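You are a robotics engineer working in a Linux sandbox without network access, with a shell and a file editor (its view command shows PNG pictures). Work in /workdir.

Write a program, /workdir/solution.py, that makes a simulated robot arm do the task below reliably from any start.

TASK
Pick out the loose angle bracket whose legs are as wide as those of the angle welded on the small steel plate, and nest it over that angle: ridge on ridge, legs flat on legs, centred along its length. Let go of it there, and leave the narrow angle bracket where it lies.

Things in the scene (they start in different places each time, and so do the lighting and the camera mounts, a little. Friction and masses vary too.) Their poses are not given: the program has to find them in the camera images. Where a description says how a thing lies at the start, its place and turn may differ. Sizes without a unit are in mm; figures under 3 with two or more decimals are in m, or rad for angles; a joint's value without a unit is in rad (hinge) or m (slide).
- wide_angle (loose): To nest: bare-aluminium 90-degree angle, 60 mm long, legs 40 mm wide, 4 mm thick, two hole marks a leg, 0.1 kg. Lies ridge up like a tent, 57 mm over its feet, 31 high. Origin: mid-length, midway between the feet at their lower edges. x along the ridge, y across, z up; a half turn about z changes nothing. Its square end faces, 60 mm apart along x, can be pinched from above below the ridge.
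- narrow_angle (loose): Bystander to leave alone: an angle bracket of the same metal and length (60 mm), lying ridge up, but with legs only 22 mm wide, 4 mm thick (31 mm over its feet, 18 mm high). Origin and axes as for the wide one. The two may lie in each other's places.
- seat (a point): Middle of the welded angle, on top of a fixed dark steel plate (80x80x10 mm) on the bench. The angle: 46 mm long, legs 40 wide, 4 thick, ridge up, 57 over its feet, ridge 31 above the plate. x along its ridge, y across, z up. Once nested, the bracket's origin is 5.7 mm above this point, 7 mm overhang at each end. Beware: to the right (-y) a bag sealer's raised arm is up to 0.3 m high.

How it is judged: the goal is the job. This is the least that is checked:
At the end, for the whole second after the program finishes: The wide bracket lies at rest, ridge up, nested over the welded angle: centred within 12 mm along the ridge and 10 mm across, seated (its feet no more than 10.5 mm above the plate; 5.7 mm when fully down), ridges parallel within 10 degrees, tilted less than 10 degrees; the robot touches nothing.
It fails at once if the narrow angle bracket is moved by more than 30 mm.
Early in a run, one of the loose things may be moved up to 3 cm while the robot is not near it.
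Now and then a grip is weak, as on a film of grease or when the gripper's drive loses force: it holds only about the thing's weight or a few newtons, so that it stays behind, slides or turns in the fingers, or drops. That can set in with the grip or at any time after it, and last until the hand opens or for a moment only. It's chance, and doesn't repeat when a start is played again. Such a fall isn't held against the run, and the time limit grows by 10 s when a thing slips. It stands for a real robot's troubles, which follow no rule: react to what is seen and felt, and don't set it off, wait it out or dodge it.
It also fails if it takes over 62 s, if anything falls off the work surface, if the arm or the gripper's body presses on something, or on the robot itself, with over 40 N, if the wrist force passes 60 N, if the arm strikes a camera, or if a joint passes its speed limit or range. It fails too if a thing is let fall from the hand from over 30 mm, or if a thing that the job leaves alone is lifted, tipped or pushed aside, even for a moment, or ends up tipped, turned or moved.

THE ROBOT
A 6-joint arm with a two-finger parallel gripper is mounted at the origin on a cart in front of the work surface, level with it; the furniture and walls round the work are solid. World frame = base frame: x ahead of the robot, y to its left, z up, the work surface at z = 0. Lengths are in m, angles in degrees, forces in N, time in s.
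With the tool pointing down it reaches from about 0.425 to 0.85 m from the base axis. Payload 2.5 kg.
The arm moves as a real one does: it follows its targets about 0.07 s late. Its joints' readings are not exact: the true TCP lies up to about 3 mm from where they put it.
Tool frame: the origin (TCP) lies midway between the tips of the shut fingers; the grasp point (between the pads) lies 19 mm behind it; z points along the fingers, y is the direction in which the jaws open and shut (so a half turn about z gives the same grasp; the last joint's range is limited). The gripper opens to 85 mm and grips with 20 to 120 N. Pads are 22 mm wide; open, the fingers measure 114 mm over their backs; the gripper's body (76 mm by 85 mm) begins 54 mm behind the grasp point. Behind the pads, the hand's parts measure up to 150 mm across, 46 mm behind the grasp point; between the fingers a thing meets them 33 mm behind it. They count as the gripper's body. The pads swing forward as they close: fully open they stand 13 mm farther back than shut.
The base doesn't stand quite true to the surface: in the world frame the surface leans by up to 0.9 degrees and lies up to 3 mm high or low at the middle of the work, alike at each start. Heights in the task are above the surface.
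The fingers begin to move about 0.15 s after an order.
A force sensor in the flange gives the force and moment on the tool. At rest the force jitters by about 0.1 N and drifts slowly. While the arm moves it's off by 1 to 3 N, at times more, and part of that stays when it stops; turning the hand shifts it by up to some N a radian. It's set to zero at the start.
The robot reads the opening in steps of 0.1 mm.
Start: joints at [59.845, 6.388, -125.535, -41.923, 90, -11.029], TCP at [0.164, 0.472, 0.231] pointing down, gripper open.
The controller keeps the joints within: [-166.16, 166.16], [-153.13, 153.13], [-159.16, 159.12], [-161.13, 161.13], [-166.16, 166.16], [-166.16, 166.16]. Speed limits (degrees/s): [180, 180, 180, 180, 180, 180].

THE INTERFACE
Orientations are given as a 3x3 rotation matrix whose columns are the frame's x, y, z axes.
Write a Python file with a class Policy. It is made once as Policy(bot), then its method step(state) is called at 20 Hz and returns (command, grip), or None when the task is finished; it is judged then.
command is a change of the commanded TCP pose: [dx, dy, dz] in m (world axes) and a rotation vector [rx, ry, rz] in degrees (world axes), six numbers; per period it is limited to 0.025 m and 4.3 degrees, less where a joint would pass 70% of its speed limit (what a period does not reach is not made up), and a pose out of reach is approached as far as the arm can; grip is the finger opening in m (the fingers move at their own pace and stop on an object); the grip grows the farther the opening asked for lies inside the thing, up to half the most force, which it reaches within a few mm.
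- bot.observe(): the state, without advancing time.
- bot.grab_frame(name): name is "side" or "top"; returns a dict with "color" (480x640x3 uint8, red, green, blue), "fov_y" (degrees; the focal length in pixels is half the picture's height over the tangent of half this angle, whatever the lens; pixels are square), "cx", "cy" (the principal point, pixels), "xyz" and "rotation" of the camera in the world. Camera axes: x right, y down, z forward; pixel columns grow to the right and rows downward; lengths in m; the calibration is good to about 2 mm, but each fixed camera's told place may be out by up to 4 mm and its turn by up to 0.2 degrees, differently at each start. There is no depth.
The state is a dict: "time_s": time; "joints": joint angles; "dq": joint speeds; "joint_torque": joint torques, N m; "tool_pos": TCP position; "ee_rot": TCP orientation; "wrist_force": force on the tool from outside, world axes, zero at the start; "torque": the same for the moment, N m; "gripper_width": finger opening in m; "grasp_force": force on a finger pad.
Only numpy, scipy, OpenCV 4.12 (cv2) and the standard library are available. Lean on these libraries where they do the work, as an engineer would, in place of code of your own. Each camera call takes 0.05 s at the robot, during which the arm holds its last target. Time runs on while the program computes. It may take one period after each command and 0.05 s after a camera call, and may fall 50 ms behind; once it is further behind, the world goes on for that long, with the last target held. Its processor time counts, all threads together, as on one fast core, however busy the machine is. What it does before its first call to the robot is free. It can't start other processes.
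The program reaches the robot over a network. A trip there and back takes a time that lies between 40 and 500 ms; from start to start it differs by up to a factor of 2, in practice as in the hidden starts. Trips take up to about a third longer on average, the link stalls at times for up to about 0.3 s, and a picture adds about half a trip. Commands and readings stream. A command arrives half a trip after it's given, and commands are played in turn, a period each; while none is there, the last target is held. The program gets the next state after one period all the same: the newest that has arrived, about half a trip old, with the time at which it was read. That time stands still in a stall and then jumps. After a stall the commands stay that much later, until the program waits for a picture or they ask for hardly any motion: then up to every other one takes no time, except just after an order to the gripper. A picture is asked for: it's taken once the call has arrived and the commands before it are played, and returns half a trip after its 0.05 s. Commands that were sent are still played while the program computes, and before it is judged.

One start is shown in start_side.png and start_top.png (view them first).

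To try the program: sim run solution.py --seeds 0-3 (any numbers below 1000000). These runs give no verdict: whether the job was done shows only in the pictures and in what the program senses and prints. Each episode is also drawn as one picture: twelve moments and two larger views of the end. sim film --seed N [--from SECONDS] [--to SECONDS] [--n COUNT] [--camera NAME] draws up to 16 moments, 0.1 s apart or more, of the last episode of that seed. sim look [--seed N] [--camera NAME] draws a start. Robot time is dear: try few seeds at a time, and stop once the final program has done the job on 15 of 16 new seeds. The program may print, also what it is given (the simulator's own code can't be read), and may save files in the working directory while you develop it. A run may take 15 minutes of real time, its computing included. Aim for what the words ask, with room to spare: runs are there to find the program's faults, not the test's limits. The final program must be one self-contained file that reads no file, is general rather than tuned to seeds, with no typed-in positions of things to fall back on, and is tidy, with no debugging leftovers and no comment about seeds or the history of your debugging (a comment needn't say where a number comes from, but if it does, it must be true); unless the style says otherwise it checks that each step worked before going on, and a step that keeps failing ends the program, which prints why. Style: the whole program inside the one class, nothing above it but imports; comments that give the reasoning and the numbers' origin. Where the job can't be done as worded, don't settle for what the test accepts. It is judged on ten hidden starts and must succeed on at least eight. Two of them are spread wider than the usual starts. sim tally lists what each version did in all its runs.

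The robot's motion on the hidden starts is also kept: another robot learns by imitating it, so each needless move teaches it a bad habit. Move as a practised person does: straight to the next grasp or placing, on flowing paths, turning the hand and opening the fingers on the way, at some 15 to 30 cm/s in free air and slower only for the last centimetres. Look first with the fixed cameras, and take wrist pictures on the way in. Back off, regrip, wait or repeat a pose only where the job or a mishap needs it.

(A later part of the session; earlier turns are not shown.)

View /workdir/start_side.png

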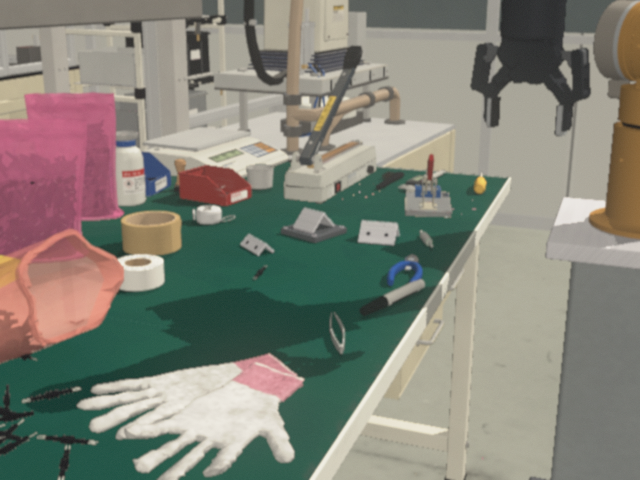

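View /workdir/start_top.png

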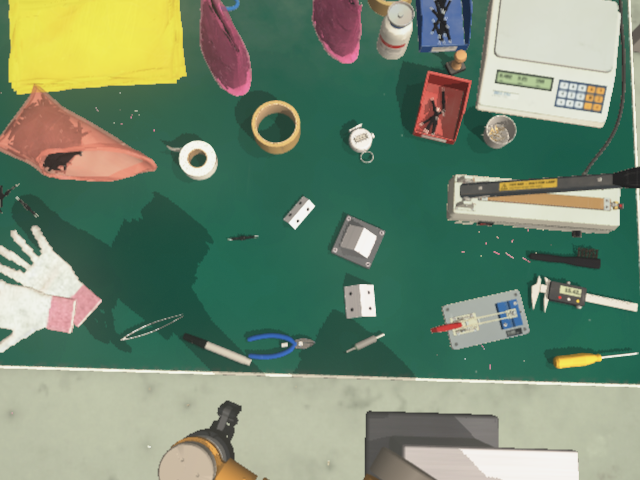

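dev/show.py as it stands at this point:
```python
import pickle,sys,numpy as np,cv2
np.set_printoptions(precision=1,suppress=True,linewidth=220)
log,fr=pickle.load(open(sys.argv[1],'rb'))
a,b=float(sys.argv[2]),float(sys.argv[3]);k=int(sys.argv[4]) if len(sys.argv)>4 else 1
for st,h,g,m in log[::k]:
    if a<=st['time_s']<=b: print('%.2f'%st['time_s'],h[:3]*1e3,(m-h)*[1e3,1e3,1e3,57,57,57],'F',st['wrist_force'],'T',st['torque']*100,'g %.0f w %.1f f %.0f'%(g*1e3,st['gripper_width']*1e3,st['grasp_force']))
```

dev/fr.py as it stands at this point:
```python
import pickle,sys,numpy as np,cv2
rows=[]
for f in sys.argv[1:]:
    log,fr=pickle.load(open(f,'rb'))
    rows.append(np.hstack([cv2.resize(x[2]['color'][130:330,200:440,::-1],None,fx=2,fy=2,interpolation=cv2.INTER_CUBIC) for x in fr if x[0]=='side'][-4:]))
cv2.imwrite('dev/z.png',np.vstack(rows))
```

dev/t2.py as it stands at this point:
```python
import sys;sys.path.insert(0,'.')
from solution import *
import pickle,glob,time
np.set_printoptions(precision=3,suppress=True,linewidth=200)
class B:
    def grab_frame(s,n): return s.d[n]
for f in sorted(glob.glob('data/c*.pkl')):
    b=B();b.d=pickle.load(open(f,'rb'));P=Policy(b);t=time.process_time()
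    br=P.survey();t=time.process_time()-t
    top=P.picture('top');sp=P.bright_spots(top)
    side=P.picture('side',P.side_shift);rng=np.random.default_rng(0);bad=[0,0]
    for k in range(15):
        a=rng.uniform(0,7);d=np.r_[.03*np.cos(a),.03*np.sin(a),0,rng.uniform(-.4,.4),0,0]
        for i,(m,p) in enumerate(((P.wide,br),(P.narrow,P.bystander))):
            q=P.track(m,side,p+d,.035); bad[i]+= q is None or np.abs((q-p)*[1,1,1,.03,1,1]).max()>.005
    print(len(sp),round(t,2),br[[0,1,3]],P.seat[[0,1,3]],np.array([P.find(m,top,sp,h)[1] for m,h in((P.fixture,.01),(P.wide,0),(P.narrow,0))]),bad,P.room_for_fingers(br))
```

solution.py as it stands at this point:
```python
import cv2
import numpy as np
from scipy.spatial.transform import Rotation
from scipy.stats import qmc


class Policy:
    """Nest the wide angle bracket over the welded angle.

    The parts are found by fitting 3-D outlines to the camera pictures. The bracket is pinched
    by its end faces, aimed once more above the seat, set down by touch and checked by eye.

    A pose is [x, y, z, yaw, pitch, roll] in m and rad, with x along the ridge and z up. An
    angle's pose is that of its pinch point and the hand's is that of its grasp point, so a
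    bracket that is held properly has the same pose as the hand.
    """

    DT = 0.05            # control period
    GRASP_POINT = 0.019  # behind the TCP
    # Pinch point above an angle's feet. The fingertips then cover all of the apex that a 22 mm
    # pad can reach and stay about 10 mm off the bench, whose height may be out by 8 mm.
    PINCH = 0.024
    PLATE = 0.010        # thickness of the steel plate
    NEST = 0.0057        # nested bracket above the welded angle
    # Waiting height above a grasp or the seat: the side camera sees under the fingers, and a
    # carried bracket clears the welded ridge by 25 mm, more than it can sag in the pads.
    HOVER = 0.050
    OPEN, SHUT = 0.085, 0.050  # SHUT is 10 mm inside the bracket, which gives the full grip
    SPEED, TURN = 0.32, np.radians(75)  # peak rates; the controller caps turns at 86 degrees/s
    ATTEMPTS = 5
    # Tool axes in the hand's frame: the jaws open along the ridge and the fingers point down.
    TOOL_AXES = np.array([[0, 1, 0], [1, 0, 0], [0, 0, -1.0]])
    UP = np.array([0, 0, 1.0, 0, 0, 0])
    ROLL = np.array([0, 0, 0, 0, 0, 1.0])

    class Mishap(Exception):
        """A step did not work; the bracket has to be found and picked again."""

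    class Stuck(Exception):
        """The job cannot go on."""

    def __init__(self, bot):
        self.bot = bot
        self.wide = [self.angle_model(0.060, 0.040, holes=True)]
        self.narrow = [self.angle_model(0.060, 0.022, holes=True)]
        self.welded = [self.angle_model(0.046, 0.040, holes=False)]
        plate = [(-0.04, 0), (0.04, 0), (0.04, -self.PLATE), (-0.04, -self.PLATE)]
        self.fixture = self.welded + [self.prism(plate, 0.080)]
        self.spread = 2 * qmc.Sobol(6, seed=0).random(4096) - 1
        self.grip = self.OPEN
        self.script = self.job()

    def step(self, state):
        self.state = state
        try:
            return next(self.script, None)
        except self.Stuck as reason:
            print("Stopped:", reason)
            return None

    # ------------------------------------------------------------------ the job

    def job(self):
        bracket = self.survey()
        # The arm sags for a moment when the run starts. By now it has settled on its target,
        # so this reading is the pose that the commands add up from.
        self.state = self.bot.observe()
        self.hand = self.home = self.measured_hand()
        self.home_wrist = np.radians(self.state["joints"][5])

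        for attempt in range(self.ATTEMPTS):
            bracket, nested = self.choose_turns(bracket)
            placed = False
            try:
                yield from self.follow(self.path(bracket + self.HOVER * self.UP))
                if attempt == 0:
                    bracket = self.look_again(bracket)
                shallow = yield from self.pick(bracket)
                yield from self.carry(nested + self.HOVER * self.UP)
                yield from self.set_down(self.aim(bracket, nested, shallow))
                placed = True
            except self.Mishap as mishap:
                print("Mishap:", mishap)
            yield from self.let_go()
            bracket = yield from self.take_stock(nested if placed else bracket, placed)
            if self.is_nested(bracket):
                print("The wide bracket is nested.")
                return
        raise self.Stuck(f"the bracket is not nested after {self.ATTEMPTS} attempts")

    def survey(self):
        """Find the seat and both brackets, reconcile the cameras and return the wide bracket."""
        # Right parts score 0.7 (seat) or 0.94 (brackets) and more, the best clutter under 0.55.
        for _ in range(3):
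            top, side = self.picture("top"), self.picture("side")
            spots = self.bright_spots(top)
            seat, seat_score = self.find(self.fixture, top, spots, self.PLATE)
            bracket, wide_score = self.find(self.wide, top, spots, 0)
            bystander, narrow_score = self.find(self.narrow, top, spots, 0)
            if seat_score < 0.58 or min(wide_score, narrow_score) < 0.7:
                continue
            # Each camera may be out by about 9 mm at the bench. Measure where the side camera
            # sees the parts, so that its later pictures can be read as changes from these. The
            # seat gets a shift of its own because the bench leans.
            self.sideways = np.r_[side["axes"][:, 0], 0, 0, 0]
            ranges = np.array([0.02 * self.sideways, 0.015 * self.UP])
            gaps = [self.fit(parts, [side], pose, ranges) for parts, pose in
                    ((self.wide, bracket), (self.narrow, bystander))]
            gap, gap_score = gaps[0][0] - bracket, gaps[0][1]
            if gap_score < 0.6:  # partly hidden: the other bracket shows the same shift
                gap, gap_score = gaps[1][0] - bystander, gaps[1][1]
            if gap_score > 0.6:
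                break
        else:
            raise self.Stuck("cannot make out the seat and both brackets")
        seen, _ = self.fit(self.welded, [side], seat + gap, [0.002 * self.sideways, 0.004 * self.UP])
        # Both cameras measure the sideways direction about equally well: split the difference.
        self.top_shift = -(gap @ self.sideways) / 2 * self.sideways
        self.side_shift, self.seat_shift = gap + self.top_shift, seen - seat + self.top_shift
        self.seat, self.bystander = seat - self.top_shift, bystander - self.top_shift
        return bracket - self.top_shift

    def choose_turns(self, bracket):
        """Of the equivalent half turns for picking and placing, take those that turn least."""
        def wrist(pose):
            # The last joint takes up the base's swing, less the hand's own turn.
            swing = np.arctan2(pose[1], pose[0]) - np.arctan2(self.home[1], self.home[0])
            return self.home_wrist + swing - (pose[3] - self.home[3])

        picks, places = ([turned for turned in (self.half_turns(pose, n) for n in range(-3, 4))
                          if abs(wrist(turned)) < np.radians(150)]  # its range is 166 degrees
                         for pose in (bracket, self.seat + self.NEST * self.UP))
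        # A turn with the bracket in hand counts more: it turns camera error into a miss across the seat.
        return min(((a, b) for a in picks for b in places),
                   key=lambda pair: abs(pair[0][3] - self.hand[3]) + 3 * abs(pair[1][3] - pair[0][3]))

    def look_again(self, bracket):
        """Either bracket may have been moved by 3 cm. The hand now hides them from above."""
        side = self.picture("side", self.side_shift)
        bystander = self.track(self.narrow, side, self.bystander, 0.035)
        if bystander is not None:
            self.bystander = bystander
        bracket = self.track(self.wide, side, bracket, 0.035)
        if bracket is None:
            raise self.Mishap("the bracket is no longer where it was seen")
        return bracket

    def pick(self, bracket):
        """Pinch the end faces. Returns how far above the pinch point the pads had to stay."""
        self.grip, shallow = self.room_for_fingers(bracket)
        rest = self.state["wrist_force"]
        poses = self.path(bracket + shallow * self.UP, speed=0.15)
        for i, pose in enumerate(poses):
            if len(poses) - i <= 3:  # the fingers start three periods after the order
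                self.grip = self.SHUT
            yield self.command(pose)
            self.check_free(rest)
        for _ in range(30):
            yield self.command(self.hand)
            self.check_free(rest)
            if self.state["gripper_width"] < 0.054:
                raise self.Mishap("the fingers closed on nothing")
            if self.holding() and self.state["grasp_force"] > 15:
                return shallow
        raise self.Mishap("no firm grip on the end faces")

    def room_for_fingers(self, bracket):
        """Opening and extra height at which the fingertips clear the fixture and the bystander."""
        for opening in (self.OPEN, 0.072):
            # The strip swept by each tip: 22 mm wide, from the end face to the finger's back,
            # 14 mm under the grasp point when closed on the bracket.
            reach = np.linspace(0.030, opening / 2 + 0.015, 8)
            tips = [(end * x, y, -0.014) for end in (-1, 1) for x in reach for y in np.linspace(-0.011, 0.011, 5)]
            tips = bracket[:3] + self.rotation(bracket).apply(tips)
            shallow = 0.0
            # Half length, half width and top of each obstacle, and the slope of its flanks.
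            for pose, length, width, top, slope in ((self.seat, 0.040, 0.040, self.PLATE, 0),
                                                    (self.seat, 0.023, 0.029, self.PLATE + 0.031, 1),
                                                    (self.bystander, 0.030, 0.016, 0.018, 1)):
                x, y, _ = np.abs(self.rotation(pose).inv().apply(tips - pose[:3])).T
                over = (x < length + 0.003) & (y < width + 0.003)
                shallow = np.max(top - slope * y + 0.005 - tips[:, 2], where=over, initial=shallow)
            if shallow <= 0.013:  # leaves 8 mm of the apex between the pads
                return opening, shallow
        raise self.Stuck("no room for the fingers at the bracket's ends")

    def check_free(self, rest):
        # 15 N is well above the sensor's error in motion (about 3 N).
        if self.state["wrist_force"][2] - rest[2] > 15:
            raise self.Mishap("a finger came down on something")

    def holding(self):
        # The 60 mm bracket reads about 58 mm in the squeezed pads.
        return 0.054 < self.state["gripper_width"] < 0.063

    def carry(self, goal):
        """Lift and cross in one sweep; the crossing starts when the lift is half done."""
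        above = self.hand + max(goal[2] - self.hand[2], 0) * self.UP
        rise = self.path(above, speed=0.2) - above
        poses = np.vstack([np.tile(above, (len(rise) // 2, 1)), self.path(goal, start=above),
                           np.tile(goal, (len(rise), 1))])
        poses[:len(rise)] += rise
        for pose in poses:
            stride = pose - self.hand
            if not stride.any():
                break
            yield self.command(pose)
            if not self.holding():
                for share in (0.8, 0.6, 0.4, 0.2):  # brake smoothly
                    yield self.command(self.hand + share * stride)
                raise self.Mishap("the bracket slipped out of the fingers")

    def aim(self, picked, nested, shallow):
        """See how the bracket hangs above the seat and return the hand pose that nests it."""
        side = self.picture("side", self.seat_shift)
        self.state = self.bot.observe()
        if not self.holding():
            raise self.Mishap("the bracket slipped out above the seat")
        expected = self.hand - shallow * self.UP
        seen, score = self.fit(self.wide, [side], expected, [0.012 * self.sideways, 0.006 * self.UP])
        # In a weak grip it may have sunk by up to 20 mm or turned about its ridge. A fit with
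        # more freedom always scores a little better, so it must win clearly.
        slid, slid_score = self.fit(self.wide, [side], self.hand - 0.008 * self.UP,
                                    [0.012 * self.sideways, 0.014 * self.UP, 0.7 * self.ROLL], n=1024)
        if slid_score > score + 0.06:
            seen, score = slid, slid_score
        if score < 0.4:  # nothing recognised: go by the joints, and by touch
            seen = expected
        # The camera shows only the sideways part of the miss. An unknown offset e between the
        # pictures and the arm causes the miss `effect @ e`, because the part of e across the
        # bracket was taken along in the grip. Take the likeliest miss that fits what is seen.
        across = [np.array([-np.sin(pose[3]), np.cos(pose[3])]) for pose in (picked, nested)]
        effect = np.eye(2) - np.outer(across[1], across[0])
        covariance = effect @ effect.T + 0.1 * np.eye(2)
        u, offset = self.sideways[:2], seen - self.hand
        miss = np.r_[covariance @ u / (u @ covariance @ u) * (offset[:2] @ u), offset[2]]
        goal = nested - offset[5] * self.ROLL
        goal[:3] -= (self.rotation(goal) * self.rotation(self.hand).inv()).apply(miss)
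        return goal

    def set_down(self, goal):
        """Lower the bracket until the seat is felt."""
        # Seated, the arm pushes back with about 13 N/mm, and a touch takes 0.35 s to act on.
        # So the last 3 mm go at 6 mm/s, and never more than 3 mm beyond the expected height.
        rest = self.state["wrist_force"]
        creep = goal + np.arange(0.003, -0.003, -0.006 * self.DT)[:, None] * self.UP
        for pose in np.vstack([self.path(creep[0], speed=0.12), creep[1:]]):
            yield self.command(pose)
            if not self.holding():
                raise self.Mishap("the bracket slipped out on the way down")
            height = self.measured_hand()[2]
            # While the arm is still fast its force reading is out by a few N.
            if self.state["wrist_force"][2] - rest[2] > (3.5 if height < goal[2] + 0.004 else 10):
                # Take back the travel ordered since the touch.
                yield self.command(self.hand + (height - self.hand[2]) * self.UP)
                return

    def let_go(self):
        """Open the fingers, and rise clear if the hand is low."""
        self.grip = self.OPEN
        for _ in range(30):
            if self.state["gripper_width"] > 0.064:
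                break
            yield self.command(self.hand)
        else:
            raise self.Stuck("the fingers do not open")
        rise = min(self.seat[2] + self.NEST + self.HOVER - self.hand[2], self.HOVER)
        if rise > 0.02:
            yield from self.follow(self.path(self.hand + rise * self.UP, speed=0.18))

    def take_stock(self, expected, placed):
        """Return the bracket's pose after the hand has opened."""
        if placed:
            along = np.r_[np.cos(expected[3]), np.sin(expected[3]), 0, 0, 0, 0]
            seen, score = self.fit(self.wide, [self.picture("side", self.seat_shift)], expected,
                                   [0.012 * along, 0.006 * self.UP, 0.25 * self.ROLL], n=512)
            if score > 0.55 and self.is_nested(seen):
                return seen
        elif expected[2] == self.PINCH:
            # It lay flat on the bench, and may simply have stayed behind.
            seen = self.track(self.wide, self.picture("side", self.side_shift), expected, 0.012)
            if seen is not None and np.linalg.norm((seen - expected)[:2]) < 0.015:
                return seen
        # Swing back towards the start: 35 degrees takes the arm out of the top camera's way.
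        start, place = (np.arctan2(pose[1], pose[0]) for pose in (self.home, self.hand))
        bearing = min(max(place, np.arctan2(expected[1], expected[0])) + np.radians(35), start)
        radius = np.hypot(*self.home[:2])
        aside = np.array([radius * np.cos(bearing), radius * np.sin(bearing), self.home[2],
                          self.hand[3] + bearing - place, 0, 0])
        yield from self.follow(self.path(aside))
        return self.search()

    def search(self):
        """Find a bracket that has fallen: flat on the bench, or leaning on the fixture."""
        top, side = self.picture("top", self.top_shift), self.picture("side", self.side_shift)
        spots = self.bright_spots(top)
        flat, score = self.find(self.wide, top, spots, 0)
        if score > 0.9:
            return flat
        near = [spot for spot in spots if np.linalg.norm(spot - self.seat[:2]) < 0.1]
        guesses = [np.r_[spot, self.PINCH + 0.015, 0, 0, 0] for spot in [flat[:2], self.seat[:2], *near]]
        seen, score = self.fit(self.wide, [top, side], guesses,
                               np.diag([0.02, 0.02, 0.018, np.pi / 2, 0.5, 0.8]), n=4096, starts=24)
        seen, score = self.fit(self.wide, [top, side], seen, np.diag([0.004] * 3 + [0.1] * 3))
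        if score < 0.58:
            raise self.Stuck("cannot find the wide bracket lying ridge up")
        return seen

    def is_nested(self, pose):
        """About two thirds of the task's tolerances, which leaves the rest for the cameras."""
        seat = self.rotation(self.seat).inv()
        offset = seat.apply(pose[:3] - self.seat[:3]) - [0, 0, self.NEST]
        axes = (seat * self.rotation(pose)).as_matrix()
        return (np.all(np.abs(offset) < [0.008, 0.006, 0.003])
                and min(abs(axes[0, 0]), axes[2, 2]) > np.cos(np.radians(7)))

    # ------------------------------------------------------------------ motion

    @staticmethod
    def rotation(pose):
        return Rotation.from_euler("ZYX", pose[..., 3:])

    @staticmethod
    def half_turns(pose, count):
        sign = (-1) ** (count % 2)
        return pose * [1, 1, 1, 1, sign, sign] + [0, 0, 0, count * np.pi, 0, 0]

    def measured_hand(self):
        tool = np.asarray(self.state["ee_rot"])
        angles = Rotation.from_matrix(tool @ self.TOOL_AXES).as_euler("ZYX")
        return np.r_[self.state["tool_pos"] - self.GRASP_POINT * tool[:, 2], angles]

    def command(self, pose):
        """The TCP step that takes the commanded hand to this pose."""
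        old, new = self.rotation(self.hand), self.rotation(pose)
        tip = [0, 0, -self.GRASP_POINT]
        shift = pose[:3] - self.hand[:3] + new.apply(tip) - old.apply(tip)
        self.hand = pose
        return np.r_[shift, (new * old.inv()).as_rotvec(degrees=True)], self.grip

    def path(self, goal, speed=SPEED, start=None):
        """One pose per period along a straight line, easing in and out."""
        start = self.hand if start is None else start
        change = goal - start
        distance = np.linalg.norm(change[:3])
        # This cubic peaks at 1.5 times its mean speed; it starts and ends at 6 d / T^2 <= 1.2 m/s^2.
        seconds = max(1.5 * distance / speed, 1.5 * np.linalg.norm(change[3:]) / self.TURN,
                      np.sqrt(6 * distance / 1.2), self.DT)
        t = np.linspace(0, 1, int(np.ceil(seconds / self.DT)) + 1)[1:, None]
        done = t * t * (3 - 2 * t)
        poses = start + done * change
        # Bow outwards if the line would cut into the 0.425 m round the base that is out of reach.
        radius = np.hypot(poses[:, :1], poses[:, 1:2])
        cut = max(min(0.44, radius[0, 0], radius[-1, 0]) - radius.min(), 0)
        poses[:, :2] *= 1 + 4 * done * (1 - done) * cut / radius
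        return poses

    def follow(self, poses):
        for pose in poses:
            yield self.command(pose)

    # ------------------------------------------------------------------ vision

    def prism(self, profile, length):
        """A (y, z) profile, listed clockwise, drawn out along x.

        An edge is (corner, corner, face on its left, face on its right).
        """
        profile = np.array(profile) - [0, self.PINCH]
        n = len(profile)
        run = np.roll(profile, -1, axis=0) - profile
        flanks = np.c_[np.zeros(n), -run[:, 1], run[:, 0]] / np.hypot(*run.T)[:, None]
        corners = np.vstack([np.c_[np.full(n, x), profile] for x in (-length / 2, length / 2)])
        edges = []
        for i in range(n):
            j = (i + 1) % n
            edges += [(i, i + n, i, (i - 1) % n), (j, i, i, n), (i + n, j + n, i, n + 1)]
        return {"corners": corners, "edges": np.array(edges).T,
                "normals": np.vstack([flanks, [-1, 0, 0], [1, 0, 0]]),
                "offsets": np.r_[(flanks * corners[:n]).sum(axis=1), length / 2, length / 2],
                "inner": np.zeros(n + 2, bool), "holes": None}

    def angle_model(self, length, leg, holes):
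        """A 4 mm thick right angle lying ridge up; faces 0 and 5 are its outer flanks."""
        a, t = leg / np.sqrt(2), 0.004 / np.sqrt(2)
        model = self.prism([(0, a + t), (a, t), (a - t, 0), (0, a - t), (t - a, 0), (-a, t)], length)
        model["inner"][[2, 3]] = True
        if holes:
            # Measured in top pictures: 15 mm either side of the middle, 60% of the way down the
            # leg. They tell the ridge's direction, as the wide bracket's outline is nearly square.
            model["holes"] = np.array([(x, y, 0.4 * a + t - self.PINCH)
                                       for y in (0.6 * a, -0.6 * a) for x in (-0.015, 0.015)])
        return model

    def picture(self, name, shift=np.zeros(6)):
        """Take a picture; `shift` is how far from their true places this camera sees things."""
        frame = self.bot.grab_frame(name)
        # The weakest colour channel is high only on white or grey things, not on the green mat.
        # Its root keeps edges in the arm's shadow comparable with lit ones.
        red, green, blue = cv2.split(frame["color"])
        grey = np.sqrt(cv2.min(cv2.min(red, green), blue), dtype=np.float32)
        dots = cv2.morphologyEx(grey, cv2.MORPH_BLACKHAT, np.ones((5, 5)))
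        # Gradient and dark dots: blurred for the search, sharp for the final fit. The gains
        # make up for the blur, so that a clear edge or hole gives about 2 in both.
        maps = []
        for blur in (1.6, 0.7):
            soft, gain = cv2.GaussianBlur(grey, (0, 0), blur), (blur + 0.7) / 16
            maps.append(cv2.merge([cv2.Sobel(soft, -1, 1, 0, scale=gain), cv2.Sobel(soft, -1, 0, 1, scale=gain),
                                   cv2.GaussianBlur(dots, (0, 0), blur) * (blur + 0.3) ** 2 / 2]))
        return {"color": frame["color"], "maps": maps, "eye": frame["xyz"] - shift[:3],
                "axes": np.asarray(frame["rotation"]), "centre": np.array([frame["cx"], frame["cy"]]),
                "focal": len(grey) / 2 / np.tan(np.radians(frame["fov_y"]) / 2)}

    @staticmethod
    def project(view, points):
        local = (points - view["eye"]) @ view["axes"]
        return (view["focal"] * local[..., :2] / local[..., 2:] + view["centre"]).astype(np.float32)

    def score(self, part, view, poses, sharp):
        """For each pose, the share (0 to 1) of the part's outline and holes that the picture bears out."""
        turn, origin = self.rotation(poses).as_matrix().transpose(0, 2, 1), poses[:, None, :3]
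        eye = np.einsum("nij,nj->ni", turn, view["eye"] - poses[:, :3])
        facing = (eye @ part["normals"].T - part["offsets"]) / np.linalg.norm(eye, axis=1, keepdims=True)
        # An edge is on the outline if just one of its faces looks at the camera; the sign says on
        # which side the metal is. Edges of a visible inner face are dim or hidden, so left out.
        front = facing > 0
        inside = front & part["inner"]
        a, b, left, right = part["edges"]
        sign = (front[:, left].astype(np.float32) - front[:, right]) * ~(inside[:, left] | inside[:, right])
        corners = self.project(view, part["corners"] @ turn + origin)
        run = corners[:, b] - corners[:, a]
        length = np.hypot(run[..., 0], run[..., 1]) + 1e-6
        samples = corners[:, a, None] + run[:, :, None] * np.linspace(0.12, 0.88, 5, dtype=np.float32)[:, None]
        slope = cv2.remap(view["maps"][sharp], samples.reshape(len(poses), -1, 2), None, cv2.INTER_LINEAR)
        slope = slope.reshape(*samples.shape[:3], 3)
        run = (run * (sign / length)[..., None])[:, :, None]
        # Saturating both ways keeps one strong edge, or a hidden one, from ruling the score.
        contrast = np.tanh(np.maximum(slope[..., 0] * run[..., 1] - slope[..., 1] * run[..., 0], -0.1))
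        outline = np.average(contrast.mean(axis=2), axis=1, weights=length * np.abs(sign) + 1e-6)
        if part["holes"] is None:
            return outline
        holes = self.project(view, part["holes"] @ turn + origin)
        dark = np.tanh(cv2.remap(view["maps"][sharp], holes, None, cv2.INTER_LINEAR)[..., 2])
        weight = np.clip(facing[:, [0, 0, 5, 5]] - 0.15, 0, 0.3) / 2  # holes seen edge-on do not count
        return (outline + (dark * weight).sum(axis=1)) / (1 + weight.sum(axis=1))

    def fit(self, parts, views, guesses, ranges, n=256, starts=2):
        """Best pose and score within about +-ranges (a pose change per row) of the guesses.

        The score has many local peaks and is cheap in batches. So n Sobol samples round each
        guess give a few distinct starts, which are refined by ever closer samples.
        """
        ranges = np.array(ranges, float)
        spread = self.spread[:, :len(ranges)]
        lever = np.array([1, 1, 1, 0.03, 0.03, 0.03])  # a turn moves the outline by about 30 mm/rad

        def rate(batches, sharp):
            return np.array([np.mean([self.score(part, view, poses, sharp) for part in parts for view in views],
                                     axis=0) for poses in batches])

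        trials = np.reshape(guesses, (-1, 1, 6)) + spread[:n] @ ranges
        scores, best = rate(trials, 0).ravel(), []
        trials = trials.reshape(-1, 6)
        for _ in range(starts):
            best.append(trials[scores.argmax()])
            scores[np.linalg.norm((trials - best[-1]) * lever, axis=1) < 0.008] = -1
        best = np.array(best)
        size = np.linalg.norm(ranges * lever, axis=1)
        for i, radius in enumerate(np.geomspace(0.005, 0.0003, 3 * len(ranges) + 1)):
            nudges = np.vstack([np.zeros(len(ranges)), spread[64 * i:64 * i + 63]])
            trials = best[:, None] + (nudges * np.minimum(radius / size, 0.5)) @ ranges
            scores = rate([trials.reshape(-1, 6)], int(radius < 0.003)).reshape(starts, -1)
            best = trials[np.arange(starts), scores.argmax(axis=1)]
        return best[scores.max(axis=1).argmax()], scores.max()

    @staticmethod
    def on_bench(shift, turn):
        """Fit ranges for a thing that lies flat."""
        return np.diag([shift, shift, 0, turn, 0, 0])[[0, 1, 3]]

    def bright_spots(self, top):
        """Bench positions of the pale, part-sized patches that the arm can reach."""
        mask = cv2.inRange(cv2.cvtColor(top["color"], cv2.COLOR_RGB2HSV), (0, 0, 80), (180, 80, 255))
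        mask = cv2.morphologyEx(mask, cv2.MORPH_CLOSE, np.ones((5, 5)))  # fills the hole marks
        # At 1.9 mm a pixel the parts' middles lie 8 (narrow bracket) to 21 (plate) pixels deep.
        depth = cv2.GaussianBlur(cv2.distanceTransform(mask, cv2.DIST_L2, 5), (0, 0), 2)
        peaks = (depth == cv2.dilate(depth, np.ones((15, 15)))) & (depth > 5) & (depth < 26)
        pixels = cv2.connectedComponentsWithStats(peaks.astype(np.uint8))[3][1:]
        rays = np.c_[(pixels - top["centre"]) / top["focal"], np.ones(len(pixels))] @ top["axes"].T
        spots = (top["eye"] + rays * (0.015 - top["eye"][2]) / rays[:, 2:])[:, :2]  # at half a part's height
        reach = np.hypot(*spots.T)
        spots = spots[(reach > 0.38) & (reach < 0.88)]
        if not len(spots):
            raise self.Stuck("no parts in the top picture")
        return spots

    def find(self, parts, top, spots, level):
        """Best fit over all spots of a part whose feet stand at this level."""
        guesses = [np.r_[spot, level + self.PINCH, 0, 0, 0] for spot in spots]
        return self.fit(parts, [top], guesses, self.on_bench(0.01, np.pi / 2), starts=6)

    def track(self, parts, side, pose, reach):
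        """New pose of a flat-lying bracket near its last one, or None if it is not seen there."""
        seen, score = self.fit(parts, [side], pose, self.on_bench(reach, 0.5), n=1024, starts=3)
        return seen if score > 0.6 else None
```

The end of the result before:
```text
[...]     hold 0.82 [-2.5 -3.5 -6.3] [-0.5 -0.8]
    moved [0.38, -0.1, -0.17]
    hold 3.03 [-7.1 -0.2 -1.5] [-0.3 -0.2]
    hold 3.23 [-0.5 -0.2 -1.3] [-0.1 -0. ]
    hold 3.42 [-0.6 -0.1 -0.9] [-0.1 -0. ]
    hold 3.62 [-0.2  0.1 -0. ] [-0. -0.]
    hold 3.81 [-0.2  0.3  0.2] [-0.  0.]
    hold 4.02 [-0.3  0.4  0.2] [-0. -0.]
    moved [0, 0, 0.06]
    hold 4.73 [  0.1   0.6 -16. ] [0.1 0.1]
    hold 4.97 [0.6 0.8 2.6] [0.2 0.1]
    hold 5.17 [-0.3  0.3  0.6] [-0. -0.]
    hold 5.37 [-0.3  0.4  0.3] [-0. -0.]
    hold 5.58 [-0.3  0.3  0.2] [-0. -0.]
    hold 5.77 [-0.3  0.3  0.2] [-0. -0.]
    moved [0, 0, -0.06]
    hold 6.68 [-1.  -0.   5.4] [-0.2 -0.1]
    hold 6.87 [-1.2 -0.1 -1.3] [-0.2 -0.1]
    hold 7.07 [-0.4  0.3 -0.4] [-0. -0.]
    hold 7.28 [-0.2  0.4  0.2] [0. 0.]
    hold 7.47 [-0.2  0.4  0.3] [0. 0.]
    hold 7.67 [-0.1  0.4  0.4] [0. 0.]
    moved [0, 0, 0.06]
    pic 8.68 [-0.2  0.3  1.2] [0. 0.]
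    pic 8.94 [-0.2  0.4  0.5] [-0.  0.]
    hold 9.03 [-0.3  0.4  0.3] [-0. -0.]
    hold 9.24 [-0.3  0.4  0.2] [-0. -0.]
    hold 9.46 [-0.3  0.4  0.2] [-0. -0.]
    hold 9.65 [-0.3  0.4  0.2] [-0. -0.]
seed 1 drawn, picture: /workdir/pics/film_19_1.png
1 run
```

```bash
cd /workdir; python3 - <<'E'
s=open('solution.py').read()
a=s.index("        bracket = self.survey()\n");b=s.index("        for attempt in range")
s=s[:a]+'''        # Commands add up from the controller's first target, the stated start pose. The reading
        # will not do for that: until it first moves, the arm hangs about 7 mm short of its target.
        self.hand = self.home = np.r_[self.START_TCP + [0, 0, self.GRASP_POINT], self.measured_hand()[3], 0, 0]
        self.home_wrist = np.radians(self.state["joints"][5])
        if np.linalg.norm(self.state["tool_pos"] - self.START_TCP) > 0.02:
            raise self.Stuck("the arm is not at its start pose")

        bracket = self.survey()
'''+s[b:]
s=s.replace("    GRASP_POINT = 0.019  # behind the TCP\n","    GRASP_POINT = 0.019  # behind the TCP\n    START_TCP = np.array([0.164, 0.472, 0.231])\n")
s=s.replace('''np.tile(goal, (len(rise), 1))])
        poses[:len(rise)] += rise
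        for pose in poses:
            stride = pose - self.hand
            if not stride.any():
                break
''','''np.tile(goal, (2, 1))])  # two periods for the arm to catch up before the picture
        poses[:len(rise)] += rise[:len(poses)]
        for pose in poses:
            stride = pose - self.hand
''')
s=s.replace('''        expected = self.hand - shallow * self.UP
''','''        hand = np.r_[self.measured_hand()[:3], self.hand[3:]]
        expected = hand - shallow * self.UP
''').replace("[side], self.hand - 0.008","[side], hand - 0.008").replace("u, offset = self.sideways[:2], seen - self.hand","u, offset = self.sideways[:2], seen - hand").replace("self.rotation(goal) * self.rotation(self.hand).inv()","self.rotation(goal) * self.rotation(hand).inv()")
open('solution.py','w').write(s)
E
cat solution.py dev/wrap.py > dev/run.py; sim run dev/run.py --seeds 0-7 | grep -v drawn
```

```text
seed 0: ran (18.39 s, 0.17 s of it while the program computed)
  peaks (forces smoothed over 0.04 s; joint_speed as a share of its limit): {'wrist_N': 22.72, 'joint_speed': 0.34}
  printed:
    /workdir/data/r312801.pkl
      2.7 track 0.90 [0.9 0.1 0.  1.3 0.  0. ]
      2.7 track 0.86 [ 1.  -0.5  0.   2.3  0.   0. ]
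    Mishap: a finger came down on something
      12.2 aim 0.68 [-0.3 -0.1  1.   0.   0.   0. ]
      12.2 aim 0.68 [-0.4 -0.1  8.9  0.   0.   1. ]
      touch [ 0.6   0.82 -0.15] cmd -0.1
      14.7 take_stock 0.76 [ 1.5 -1.   0.3  0.   0.  -0.5]
    The wide bracket is nested.
    done at 14.7
    FINAL along/across [ 2.13 -0.05] yaw 0.5 score 0.83
seed 1: ran (12.14 s, 0.15 s of it while the program computed)
  peaks (forces smoothed over 0.04 s; joint_speed as a share of its limit): {'wrist_N': 6.33, 'joint_speed': 0.29}
  printed:
    /workdir/data/r315062.pkl
      3.0 track 0.82 [-0.4  1.9  0.  -1.3  0.   0. ]
      3.0 track 0.83 [-0.4  0.8  0.   0.5  0.   0. ]
      5.9 aim 0.62 [-0.8 -0.3 -1.5  0.   0.   0. ]
      5.9 aim 0.62 [-0.8 -0.3  6.6  0.   0.   0.3]
      touch [-0.14  0.37 -0.84] cmd -2.7
      8.3 take_stock 0.66 [ 0.   0.   0.6  0.   0.  -2.9]
    The wide bracket is nested.
    done at 8.3
    FINAL along/across [-0.19 -0.41] yaw 0.3 score 0.73
seed 2: ran (12.8 s, 0.15 s of it while the program computed)
  peaks (forces smoothed over 0.04 s; joint_speed as a share of its limit): {'wrist_N': 7.39, 'joint_speed': 0.24}
  printed:
    /workdir/data/r299480.pkl
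      2.8 track 0.90 [-0.4  1.6  0.   0.7  0.   0. ]
      2.8 track 0.91 [15.1  9.1  0.   0.7  0.   0. ]
      5.9 aim 0.47 [4.4 1.6 1.6 0.  0.  0. ]
      5.9 aim 0.48 [4.1 1.5 9.3 0.  0.  1.4]
      touch [ 0.1   0.46 -0.1 ] cmd -2.7
      8.4 take_stock 0.67 [-2.3  1.3  0.7  0.   0.   0.4]
    The wide bracket is nested.
    done at 8.4
    FINAL along/across [-1.31 -0.45] yaw -0.2 score 0.81
seed 3: ran (19.02 s, 0.59 s of it while the program computed)
  peaks (forces smoothed over 0.04 s; joint_speed as a share of its limit): {'wrist_N': 12.12, 'joint_speed': 0.38}
  printed:
    /workdir/data/r314981.pkl
      3.1 track 0.92 [-0.1  2.6  0.  -2.8  0.   0. ]
      3.1 track 0.59 [20.5 -6.5  0.  -1.   0.   0. ]
    Mishap: the bracket is no longer where it was seen
      10.5 aim 0.27 [-1.7 -0.7  1.3  0.   0.   0. ]
      10.5 aim 0.32 [  1.2   0.5  15.3   0.    0.  -40.6]
      touch [ 0.44  1.26 -0.17] cmd -0.1
      13.1 take_stock 0.47 [-0.7 -0.1 -0.1  0.   0.   3.2]
      14.9 search 0.78 [-2.1  1.2  0.4  5.5  0.1  1. ]
      14.9 search 0.78 [-0.1  0.  -0.   0.  -0.1  0.3]
    The wide bracket is nested.
    done at 14.9
    FINAL along/across [-0.69  0.32] yaw -0.6 score 0.79
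seed 4: ran (13.88 s, 0.13 s of it while the program computed)
  peaks (forces smoothed over 0.04 s; joint_speed as a share of its limit): {'wrist_N': 17.08, 'joint_speed': 0.35}
  printed:
    /workdir/data/r316852.pkl
      3.1 track 0.93 [ 0.5 -1.3  0.  -0.4  0.   0. ]
      3.1 track 0.83 [-0.  -0.1  0.  -0.3  0.   0. ]
      6.8 aim 0.44 [-3.9 -1.5 -1.4  0.   0.   0. ]
      6.8 aim 0.44 [-4.1 -1.6  6.7  0.   0.   0.4]
      touch [-0.04  0.16 -0.37] cmd -2.7
      9.3 take_stock 0.58 [-0.6  0.3 -0.3  0.   0.   0.6]
    The wide bracket is nested.
    done at 9.3
    FINAL along/across [ 0.05 -0.03] yaw 0.2 score 0.86
seed 5: ran (14.66 s, 0.67 s of it while the program computed)
  peaks (forces smoothed over 0.04 s; joint_speed as a share of its limit): {'wrist_N': 4.95, 'joint_speed': 0.51}
  printed:
    /workdir/data/r290531.pkl
      2.7 track 0.86 [ 1.2 -3.5  0.   0.7  0.   0. ]
      2.7 track 0.77 [-0.4  0.1  0.  -1.1  0.   0. ]
      6.2 aim 0.50 [-2.6 -0.9  0.3  0.   0.   0. ]
      6.2 aim 0.51 [-3.2 -1.1  6.9  0.   0.   5.8]
      touch [ 0.09  0.38 -0.93] cmd -2.7
      8.6 take_stock 0.55 [ 0.1 -0.   0.2  0.   0.   1. ]
      10.8 search 0.80 [ -3.5   1.5   0.6 -14.4   0.3   0.5]
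      10.8 search 0.80 [-0.   0.3  0.3 -0.2 -0.2 -0.7]
    The wide bracket is nested.
    done at 10.8
    FINAL along/across [0.94 0.04] yaw 0.0 score 0.86
seed 6: ran (12.72 s, 0.17 s of it while the program computed)
  peaks (forces smoothed over 0.04 s; joint_speed as a share of its limit): {'wrist_N': 10.65, 'joint_speed': 0.52}
  printed:
      2.4 track 0.93 [ 0.5 -1.6  0.  -2.6  0.   0. ]
      2.4 track 0.81 [ 0.1  0.   0.  -2.2  0.   0. ]
    /workdir/data/r299198.pkl
      6.2 aim 0.62 [-1.5 -0.6  2.3  0.   0.   0. ]
      6.2 aim 0.62 [-1.7 -0.6 10.   0.   0.   1.1]
      touch [1.54 2.42 3.9 ] cmd 4.0
      8.3 take_stock 0.73 [ 3.3 -0.5  0.7  0.   0.   1.2]
    The wide bracket is nested.
    done at 8.3
    FINAL along/across [ 4.04 -0.05] yaw -0.5 score 0.85
seed 7: ran (14.63 s, 0.69 s of it while the program computed)
  peaks (forces smoothed over 0.04 s; joint_speed as a share of its limit): {'wrist_N': 11.44, 'joint_speed': 0.36}
  printed:
    /workdir/data/r316899.pkl
      2.8 track 0.87 [ 0.4 -0.8  0.  -0.   0.   0. ]
      2.8 track 0.76 [-0.5  1.3  0.  -0.1  0.   0. ]
      5.9 aim 0.32 [1.5 0.6 0.7 0.  0.  0. ]
      5.9 aim 0.32 [1.3 0.5 8.  0.  0.  2. ]
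      touch [0.62 0.3  0.15] cmd 0.1
      8.4 take_stock 0.49 [ 1.4 -0.5 -0.5  0.   0.   2.8]
      10.6 search 0.80 [ -3.5   2.    0.7 -18.6  -0.    0.3]
      10.6 search 0.80 [ 0.1  0.1  0.1  0.1 -0.1 -0.6]
    The wide bracket is nested.
    done at 10.6
    FINAL along/across [ 2.27 -0.08] yaw 0.1 score 0.87
8 run
```

```bash
cd /workdir; python3 dev/show.py data/r312801.pkl 3.4 4.8; cat > dev/fr.py <<'E'
import pickle,sys,numpy as np,cv2
sys.path.insert(0,'.')
from solution import Policy
rows=[]
for f in sys.argv[1:]:
    log,fr=pickle.load(open(f,'rb'));row=[]
    for n,t,x,h in fr[2:-2]:
        if n!='side' or h[2]>.15: continue
        v=dict(eye=x['xyz'],axes=x['rotation'],focal=837,centre=np.array([x['cx'],x['cy']]))
        o=np.int32(Policy.project(v,h[:3]-[0,0,.03]))-[40,40]
        row.append(cv2.resize(x['color'][o[1]:o[1]+80,o[0]:o[0]+80,::-1],None,fx=4,fy=4,interpolation=cv2.INTER_CUBIC))
    rows.append(np.hstack((row+row)[:3]))
cv2.imwrite('dev/z.png',np.vstack([np.hstack(rows[i:i+2]) for i in range(0,len(rows)-1,2)]))
E
python3 dev/fr.py data/r314981.pkl data/r299480.pkl data/r316852.pkl data/r290531.pkl data/r316899.pkl data/r299198.pkl
```

View /workdir/dev/z.png

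```text
3.44 [555.4 392.9  25.1] [-0.2  1.  34.  -1.5 -0.   0.1] F [ 3.1 -1.2  1.6] T [ -4.9 -10.   -2.1] g 50 w 85.0 f 0
3.49 [555.4 392.9  24. ] [-1.   0.7 27.1 -1.2  0.  -0. ] F [ 3.2 -0.1 -0.5] T [-3.4 -8.1 -1. ] g 50 w 85.0 f 0
3.54 [555.4 392.9  24. ] [-1.4  0.4 19.3 -0.9  0.1 -0.1] F [ 3.6 -1.4 -1.8] T [-4.  -8.8 -1.7] g 50 w 85.0 f 0
3.57 [555.4 392.9  24. ] [-1.5  0.3 15.8 -0.8  0.1 -0.2] F [ 3.1 -2.6 -0.2] T [-4.8 -9.4 -1.6] g 50 w 85.0 f 0
3.63 [555.4 392.9  24. ] [-1.7  0.2  7.3 -0.4  0.1 -0.2] F [ 2.2 -1.5 -2. ] T [ -5.5 -11.2  -1.7] g 50 w 85.0 f 0
3.69 [555.4 392.9  24. ] [-1.8  0.2  1.7 -0.1  0.1 -0.2] F [ 2.8 -1.5 -0.5] T [-3.  -9.1 -1.7] g 50 w 85.0 f 0
3.74 [555.4 392.9  24. ] [-1.8  0.2 -1.1 -0.   0.1 -0.3] F [ 2.7 -1.4 -1.1] T [-3.6 -9.7 -1. ] g 50 w 82.7 f 0
3.79 [555.4 392.9  24. ] [-1.7  0.2 -1.8  0.   0.1 -0.2] F [ 2.9 -1.3 -0.6] T [-4.7 -8.3 -2. ] g 50 w 76.1 f 0
3.83 [555.4 392.9  24. ] [-1.1  0.6 -0.9  0.   0.1 -0.1] F [ 3.  -1.5  0.5] T [-5.1 -8.7 -1.7] g 50 w 70.5 f 0
3.88 [555.4 392.9  24. ] [-0.4  1.  -0.1  0.1  0.   0. ] F [ 3.5 -1.6  1.2] T [-0.8 -5.3 -3.2] g 50 w 63.5 f 0
3.92 [555.4 392.9  24. ] [-0.3  1.   0.1  0.1 -0.   0. ] F [-4.  -4.9 17.2] T [-69.2 115.4   1. ] g 85 w 58.7 f 53
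3.98 [555.4 392.9  24. ] [-0.1  1.   0.3  0.  -0.   0.1] F [ 2.7 -0.9  3. ] T [  2.1 -18.2  -1.3] g 85 w 58.4 f 65
4.04 [555.4 392.9  24. ] [-0.1  1.   0.4  0.  -0.   0.1] F [ 3.  -0.5  0.6] T [ -0.2 -11.2  -1.6] g 85 w 58.4 f 64
4.09 [555.4 392.9  24. ] [-0.1  0.9  0.4  0.  -0.   0.1] F [ 2.5 -0.1  0.8] T [ 5.3 -4.6 -1.7] g 85 w 58.4 f 64
4.14 [555.4 392.9  24. ] [-0.   0.9  0.4  0.  -0.   0.1] F [ 2.3 -0.8  0.7] T [ 3.8 -4.1 -2.1] g 85 w 58.4 f 64
4.19 [555.4 392.9  24. ] [-0.   0.8  0.4  0.  -0.   0.1] F [ 2.4 -0.7  0.3] T [ 2.1 -6.  -1.5] g 85 w 58.4 f 64
4.24 [555.4 392.9  24. ] [ 0.   0.7  0.4  0.  -0.   0.1] F [ 2.6 -0.6  0.7] T [ 1.1 -5.6 -1.5] g 85 w 58.4 f 64
4.29 [555.4 392.9  24. ] [ 0.   0.6  0.3  0.  -0.   0. ] F [ 2.5 -0.9 -0.2] T [-5.  -8.5 -1.8] g 85 w 60.9 f 0
4.34 [555.4 392.9  25.4] [ 0.1  0.5 -1.   0.  -0.   0. ] F [ 2.7 -1.  -0.1] T [-4.1 -9.4 -1.8] g 85 w 67.8 f 0
4.38 [555.4 392.9  29.2] [ 0.2  0.6 -4.6  0.  -0.   0.1] F [ 2.6 -0.9  0. ] T [-3.8 -9.4 -1.7] g 85 w 73.6 f 0
4.43 [555.4 392.9  34.8] [  0.2   0.6 -10.2   0.   -0.    0.1] F [ 2.6 -0.7  0. ] T [-3.7 -8.3 -2. ] g 85 w 80.2 f 0
4.48 [555.4 392.9  41.6] [  0.2   0.6 -17.    0.   -0.    0.1] F [ 2.7 -0.8 -0.1] T [-4.6 -9.3 -1.5] g 85 w 84.7 f 0
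4.54 [555.4 392.9  49. ] [  0.2   0.5 -24.4   0.   -0.    0.1] F [ 2.7 -0.8 -0. ] T [-4.3 -9.3 -1.7] g 85 w 85.0 f 0
4.58 [555.4 392.9  56.4] [  0.    0.4 -31.8  -0.   -0.    0. ] F [ 3.2 -0.8 -0.4] T [ -3.7 -10.1  -2.1] g 85 w 85.0 f 0
4.63 [555.4 392.9  63.2] [ -0.6   0.1 -37.9  -0.    0.   -0.1] F [ 3.2 -0.6 -1.1] T [-3.3 -9.4 -1.7] g 85 w 85.0 f 0
4.67 [555.4 392.9  68.8] [ -1.2  -0.2 -41.4  -0.    0.1  -0.2] F [ 2.6 -1.8 -1.8] T [-4.6 -7.9 -2. ] g 85 w 85.0 f 0
4.73 [555.4 392.9  72.6] [ -1.2  -0.2 -38.7   0.    0.1  -0.2] F [ 3.4 -1.8 -0.4] T [-4.3 -8.5 -2. ] g 85 w 85.0 f 0
4.78 [555.4 392.9  74. ] [ -0.5   0.2 -32.1  -0.    0.   -0.1] F [ 2.3 -1.8 -0.8] T [-5.1 -8.7 -1.5] g 85 w 85.0 f 0
```

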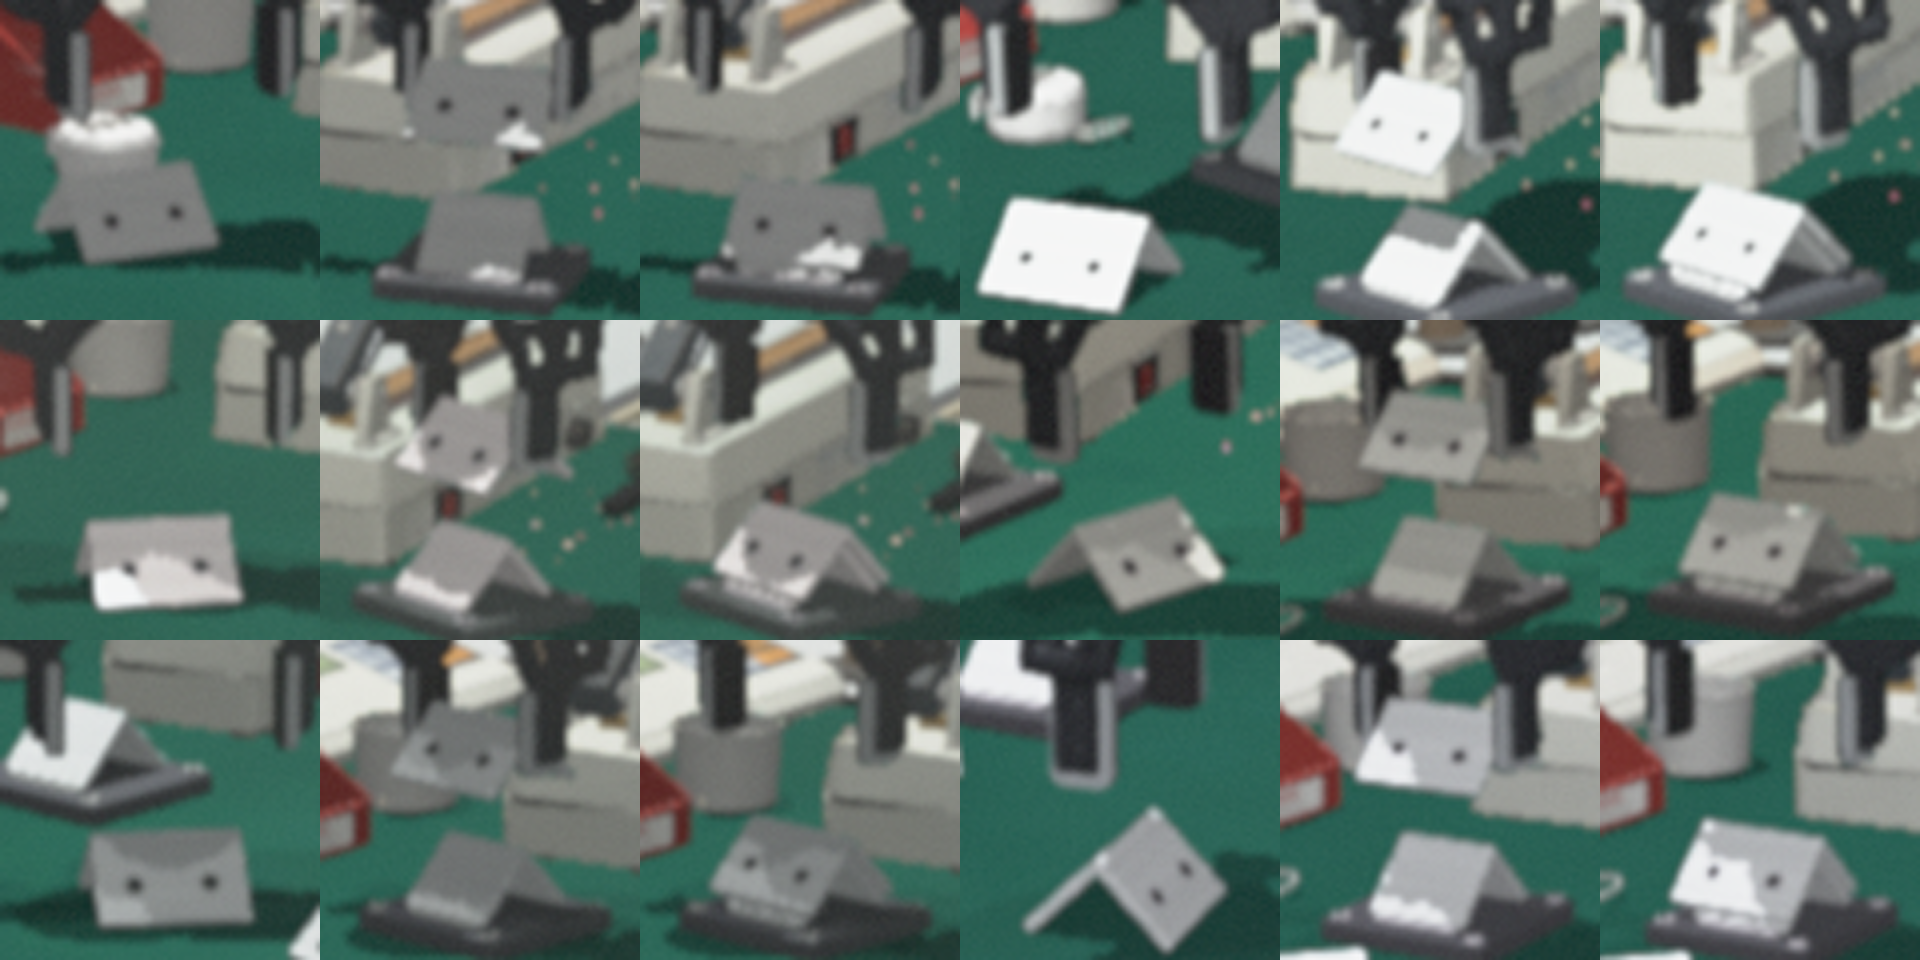

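```bash
cd /workdir; python3 - <<'E'
s=open('solution.py').read()
a=s.index("        # The weakest colour channel");b=s.index('        return {"color": frame')
s=s[:a]+'''        # The weakest colour channel is high only on white or grey things, not on the green mat.
        red, green, blue = cv2.split(frame["color"])
        grey = cv2.min(cv2.min(red, green), blue).astype(np.float32)
        # Contrast is taken relative to the brightest thing nearby, so the arm's shadow costs little.
        light = cv2.blur(cv2.dilate(grey, np.ones((5, 5))), (5, 5)) + 25
        # Gradient and dark dots: blurred for the search, sharp for the final fit. The gains
        # make up for the blur, so that a clear edge or hole gives about 2 in both.
        maps = []
        for blur, edge_gain, dot_gain in ((1.6, 2.2, 22), (0.8, 1.5, 7)):
            soft = cv2.GaussianBlur(grey, (0, 0), blur)
            gx, gy, xx, yy, xy = (cv2.Sobel(soft, -1, *order) / light
                                  for order in ((1, 0), (0, 1), (2, 0), (0, 2), (1, 1)))
            # The Hessian's smaller eigenvalue is positive on a dark dot, but not on a dark line.
            dots = np.maximum((xx + yy) / 2 - cv2.magnitude((xx - yy) / 2, xy), 0)
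            maps.append(cv2.merge([edge_gain * gx, edge_gain * gy, dot_gain * dots]))
'''+s[b:]
a=s.index("        # Saturating both ways");b=s.index("        outline = np.av")
s=s[:a]+'''        # The metal is mostly brighter than its background; in shadow it can be darker, which
        # counts half. Saturation keeps one strong edge from ruling the score.
        contrast = np.tanh(slope[..., 0] * run[..., 1] - slope[..., 1] * run[..., 0])
        contrast = np.maximum(contrast, -0.5 * contrast)
'''+s[b:]
s=s.replace("weight = np.clip(facing[:, [0, 0, 5, 5]] - 0.15, 0, 0.3) / 2  # holes seen edge-on do not count","weight = np.clip(facing[:, [0, 0, 5, 5]] - 0.2, 0, 0.35)  # holes seen edge-on do not count")
s=s.replace('''        if self.state["wrist_force"][2] - rest[2] > 15:''','''        # The pads give a jolt of that size when they meet the bracket, so look only while open.
        if self.state["gripper_width"] > 0.064 and self.state["wrist_force"][2] - rest[2] > 15:''')
open('solution.py','w').write(s)
E
cat > dev/t3.py <<'E'
import sys;sys.path.insert(0,'.')
from solution import *
import pickle,glob,time
np.set_printoptions(precision=1,suppress=True,linewidth=200)
class B:
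    def grab_frame(s,n): return s.d[n]
K=np.array([1e3,1e3,1e3,57,57,57])
for f in sys.argv[1:] or sorted(glob.glob('data/r*.pkl')):
    log,fr=pickle.load(open(f,'rb'))
    b=B();b.d={'top':fr[0][2],'side':fr[1][2]};P=Policy(b);br=P.survey()
    n=P.seat+P.NEST*P.UP
    print(f)
    for nm,t,x,h in fr[2:-2]:
        if nm!='side' or h[2]>.15: continue
        b.d={'side':x};t0=time.process_time()
        if np.linalg.norm((h-n)[:2])>.03:
            v=P.picture('side',P.side_shift)
            q,sc=P.fit(P.wide,[v],br,P.on_bench(.035,.5),n=1024,starts=3);print('   track %.2f'%sc,((q-br)*K)[[0,1,3]],'%.3f'%(time.process_time()-t0));continue
        v=P.picture('side',P.seat_shift)
        q,sc=P.fit(P.wide,[v],h,[.012*P.sideways,.006*P.UP])
        q2,sc2=P.fit(P.wide,[v],h-.008*P.UP,[.012*P.sideways,.014*P.UP,.7*P.ROLL],n=1024)
        al=np.r_[np.cos(n[3]),np.sin(n[3]),0,0,0,0]
        q3,sc3=P.fit(P.wide,[v],n,[.012*al,.006*P.UP,.25*P.ROLL],n=512)
        print('   held %.2f'%sc,((q-h)*K)[[0,2]],'slid %.2f'%sc2,((q2-h)*K)[[0,2,5]],'nested %.2f'%sc3,((q3-n)*K)[[0,2,5]])
E
python3 dev/t3.py; python3 dev/t2.py | cut -c1-110
```

```text
data/r290531.pkl
   track 0.96 [-0.5 -0.  -1. ] 0.029
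   held 0.81 [-3.1  0.8] slid 0.81 [-3.2  0.7  0.7] nested 0.44 [ -9.7  -3.9 -26.4]
   held 0.25 [ 2.4 -1. ] slid 0.31 [-7.9  8.4 32.3] nested 0.81 [0.1 0.4 1. ]
data/r299198.pkl
   track 0.96 [-0.2  0.1 -2.3] 0.028
   held 0.85 [-1.2  3.8] slid 0.85 [-1.2  3.9  0.5] nested 0.48 [ 13.2  -7.  -11.6]
   held 0.30 [-6.4 12.8] slid 0.37 [14.7  7.3 19. ] nested 0.90 [ 3.  -0.   3.6]
data/r299480.pkl
   track 0.99 [14.7  9.3  0.3] 0.027
   held 0.74 [5.1 2.9] slid 0.74 [4.9 2.6 1.4] nested 0.43 [-4.1 -6.7 -0.9]
   held 0.24 [-1.3  4.1] slid 0.41 [ 3.3 12.4 14. ] nested 0.85 [-2.2  0.5  1.7]
data/r312801.pkl
   track 0.97 [ 0.8 -0.5  1.9] 0.024
   held 0.87 [1.6 4.1] slid 0.88 [1.2 3.7 2.2] nested 0.51 [-0.6 -7.4 -2.2]
   held 0.28 [-11.8   5.7] slid 0.30 [-11.5  -9.8 -18.2] nested 0.93 [ 1.2  0.5 -0.3]
data/r314981.pkl
   track 0.83 [21.5 -7.4  0.6] 0.026
   held 0.59 [-0.3  3.2] slid 0.59 [-0.3  3.3 -0.6] nested 0.46 [ -9.9  -6.1 -27.5]
   held 0.30 [-6.9 -2.1] slid 0.30 [-7.2 -4.1  7.4] nested 0.73 [-0.5  0.3  1.3]
data/r315062.pkl
   track 0.97 [-0.4  0.9  1. ] 0.022
   held 0.85 [-0.1  0.8] slid 0.85 [0.4 0.5 3.8] nested 0.39 [-5.6 -4.7 -4.5]
   held 0.26 [ 4.1 -5.6] slid 0.26 [ 4.1 -5.7  0.2] nested 0.84 [-0.1  0.3 -4.2]
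data/r316852.pkl
   track 0.97 [0.1 0.2 0.5] 0.029
   held 0.72 [-2.9  0.6] slid 0.72 [-2.9  0.6  0.2] nested 0.50 [ 8.6 -5.8 -1.6]
   held 0.21 [-3.8  5.3] slid 0.38 [-2.6  8.1 16.1] nested 0.83 [-0.7 -0.2  0.7]
data/r316899.pkl
   track 0.96 [-0.3  0.9  0.1] 0.025
   held 0.68 [1.3 1.4] slid 0.68 [ 1.2  1.5 -0.5] nested 0.36 [10.1 -7.2 -5.6]
   held 0.38 [ 6.6 13.4] slid 0.38 [ 5.4  9.1 13.4] nested 0.78 [ 1.7 -0.5  3.2]
20 0.25 [ 0.555  0.393 -0.711] [ 0.426  0.218 -0.595] [0.942 0.997 0.997] [np.int64(0), np.int64(0)] (0.085, n
14 0.21 [0.624 0.284 0.888] [0.525 0.177 0.107] [0.936 0.995 0.995] [np.int64(0), np.int64(0)] (0.085, np.floa
15 0.19 [0.59  0.326 0.226] [0.456 0.273 0.542] [0.895 0.996 0.995] [np.int64(0), np.int64(0)] (0.085, np.floa
17 0.22 [ 0.561  0.368 -0.096] [ 0.531  0.221 -0.493] [0.929 0.996 0.995] [np.int64(0), np.int64(0)] (0.085, n
15 0.2 [0.494 0.263 1.12 ] [ 0.608  0.178 -0.259] [0.944 0.996 0.996] [np.int64(0), np.int64(0)] (0.085, np.fl
16 0.21 [0.588 0.291 0.6  ] [ 0.514  0.121 -0.511] [0.95  0.997 0.997] [np.int64(0), np.int64(0)] (0.085, np.f
20 0.22 [ 0.47   0.456 -1.539] [ 0.598  0.237 -0.152] [0.936 0.996 0.993] [np.int64(0), np.int64(0)] (0.085, n
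20 0.22 [0.524 0.323 0.553] [ 0.618  0.185 -0.329] [0.95  0.997 0.996] [np.int64(0), np.int64(0)] (0.085, np.f
18 0.22 [ 0.381  0.26  -1.746] [0.516 0.171 0.326] [0.946 0.997 0.995] [np.int64(0), np.int64(0)] (0.085, np.f
17 0.21 [0.41  0.282 0.398] [ 0.573  0.214 -0.57 ] [0.923 0.996 0.995] [np.int64(0), np.int64(0)] (0.085, np.f
17 0.21 [ 0.5    0.292 -1.072] [ 0.548  0.136 -0.416] [0.936 0.996 0.995] [np.int64(0), np.int64(0)] (0.085, n
15 0.19 [ 0.444  0.379 -0.957] [0.502 0.247 0.345] [0.951 0.997 0.997] [np.int64(0), np.int64(0)] (0.085, np.f
19 0.22 [ 0.662  0.26  -1.146] [ 0.411  0.213 -0.396] [0.947 0.995 0.998] [np.int64(0), np.int64(0)] (0.085, n
16 0.21 [0.49  0.437 1.372] [ 0.438  0.289 -0.28 ] [0.932 0.996 0.996] [np.int64(0), np.int64(0)] (0.085, np.f
13 0.18 [ 0.408  0.405 -1.641] [0.617 0.206 0.432] [0.947 0.997 0.995] [np.int64(0), np.int64(0)] (0.085, np.f
14 0.19 [0.362 0.255 1.014] [ 0.507  0.275 -0.552] [0.913 0.995 0.994] [np.int64(0), np.int64(2)] (0.085, np.f
```

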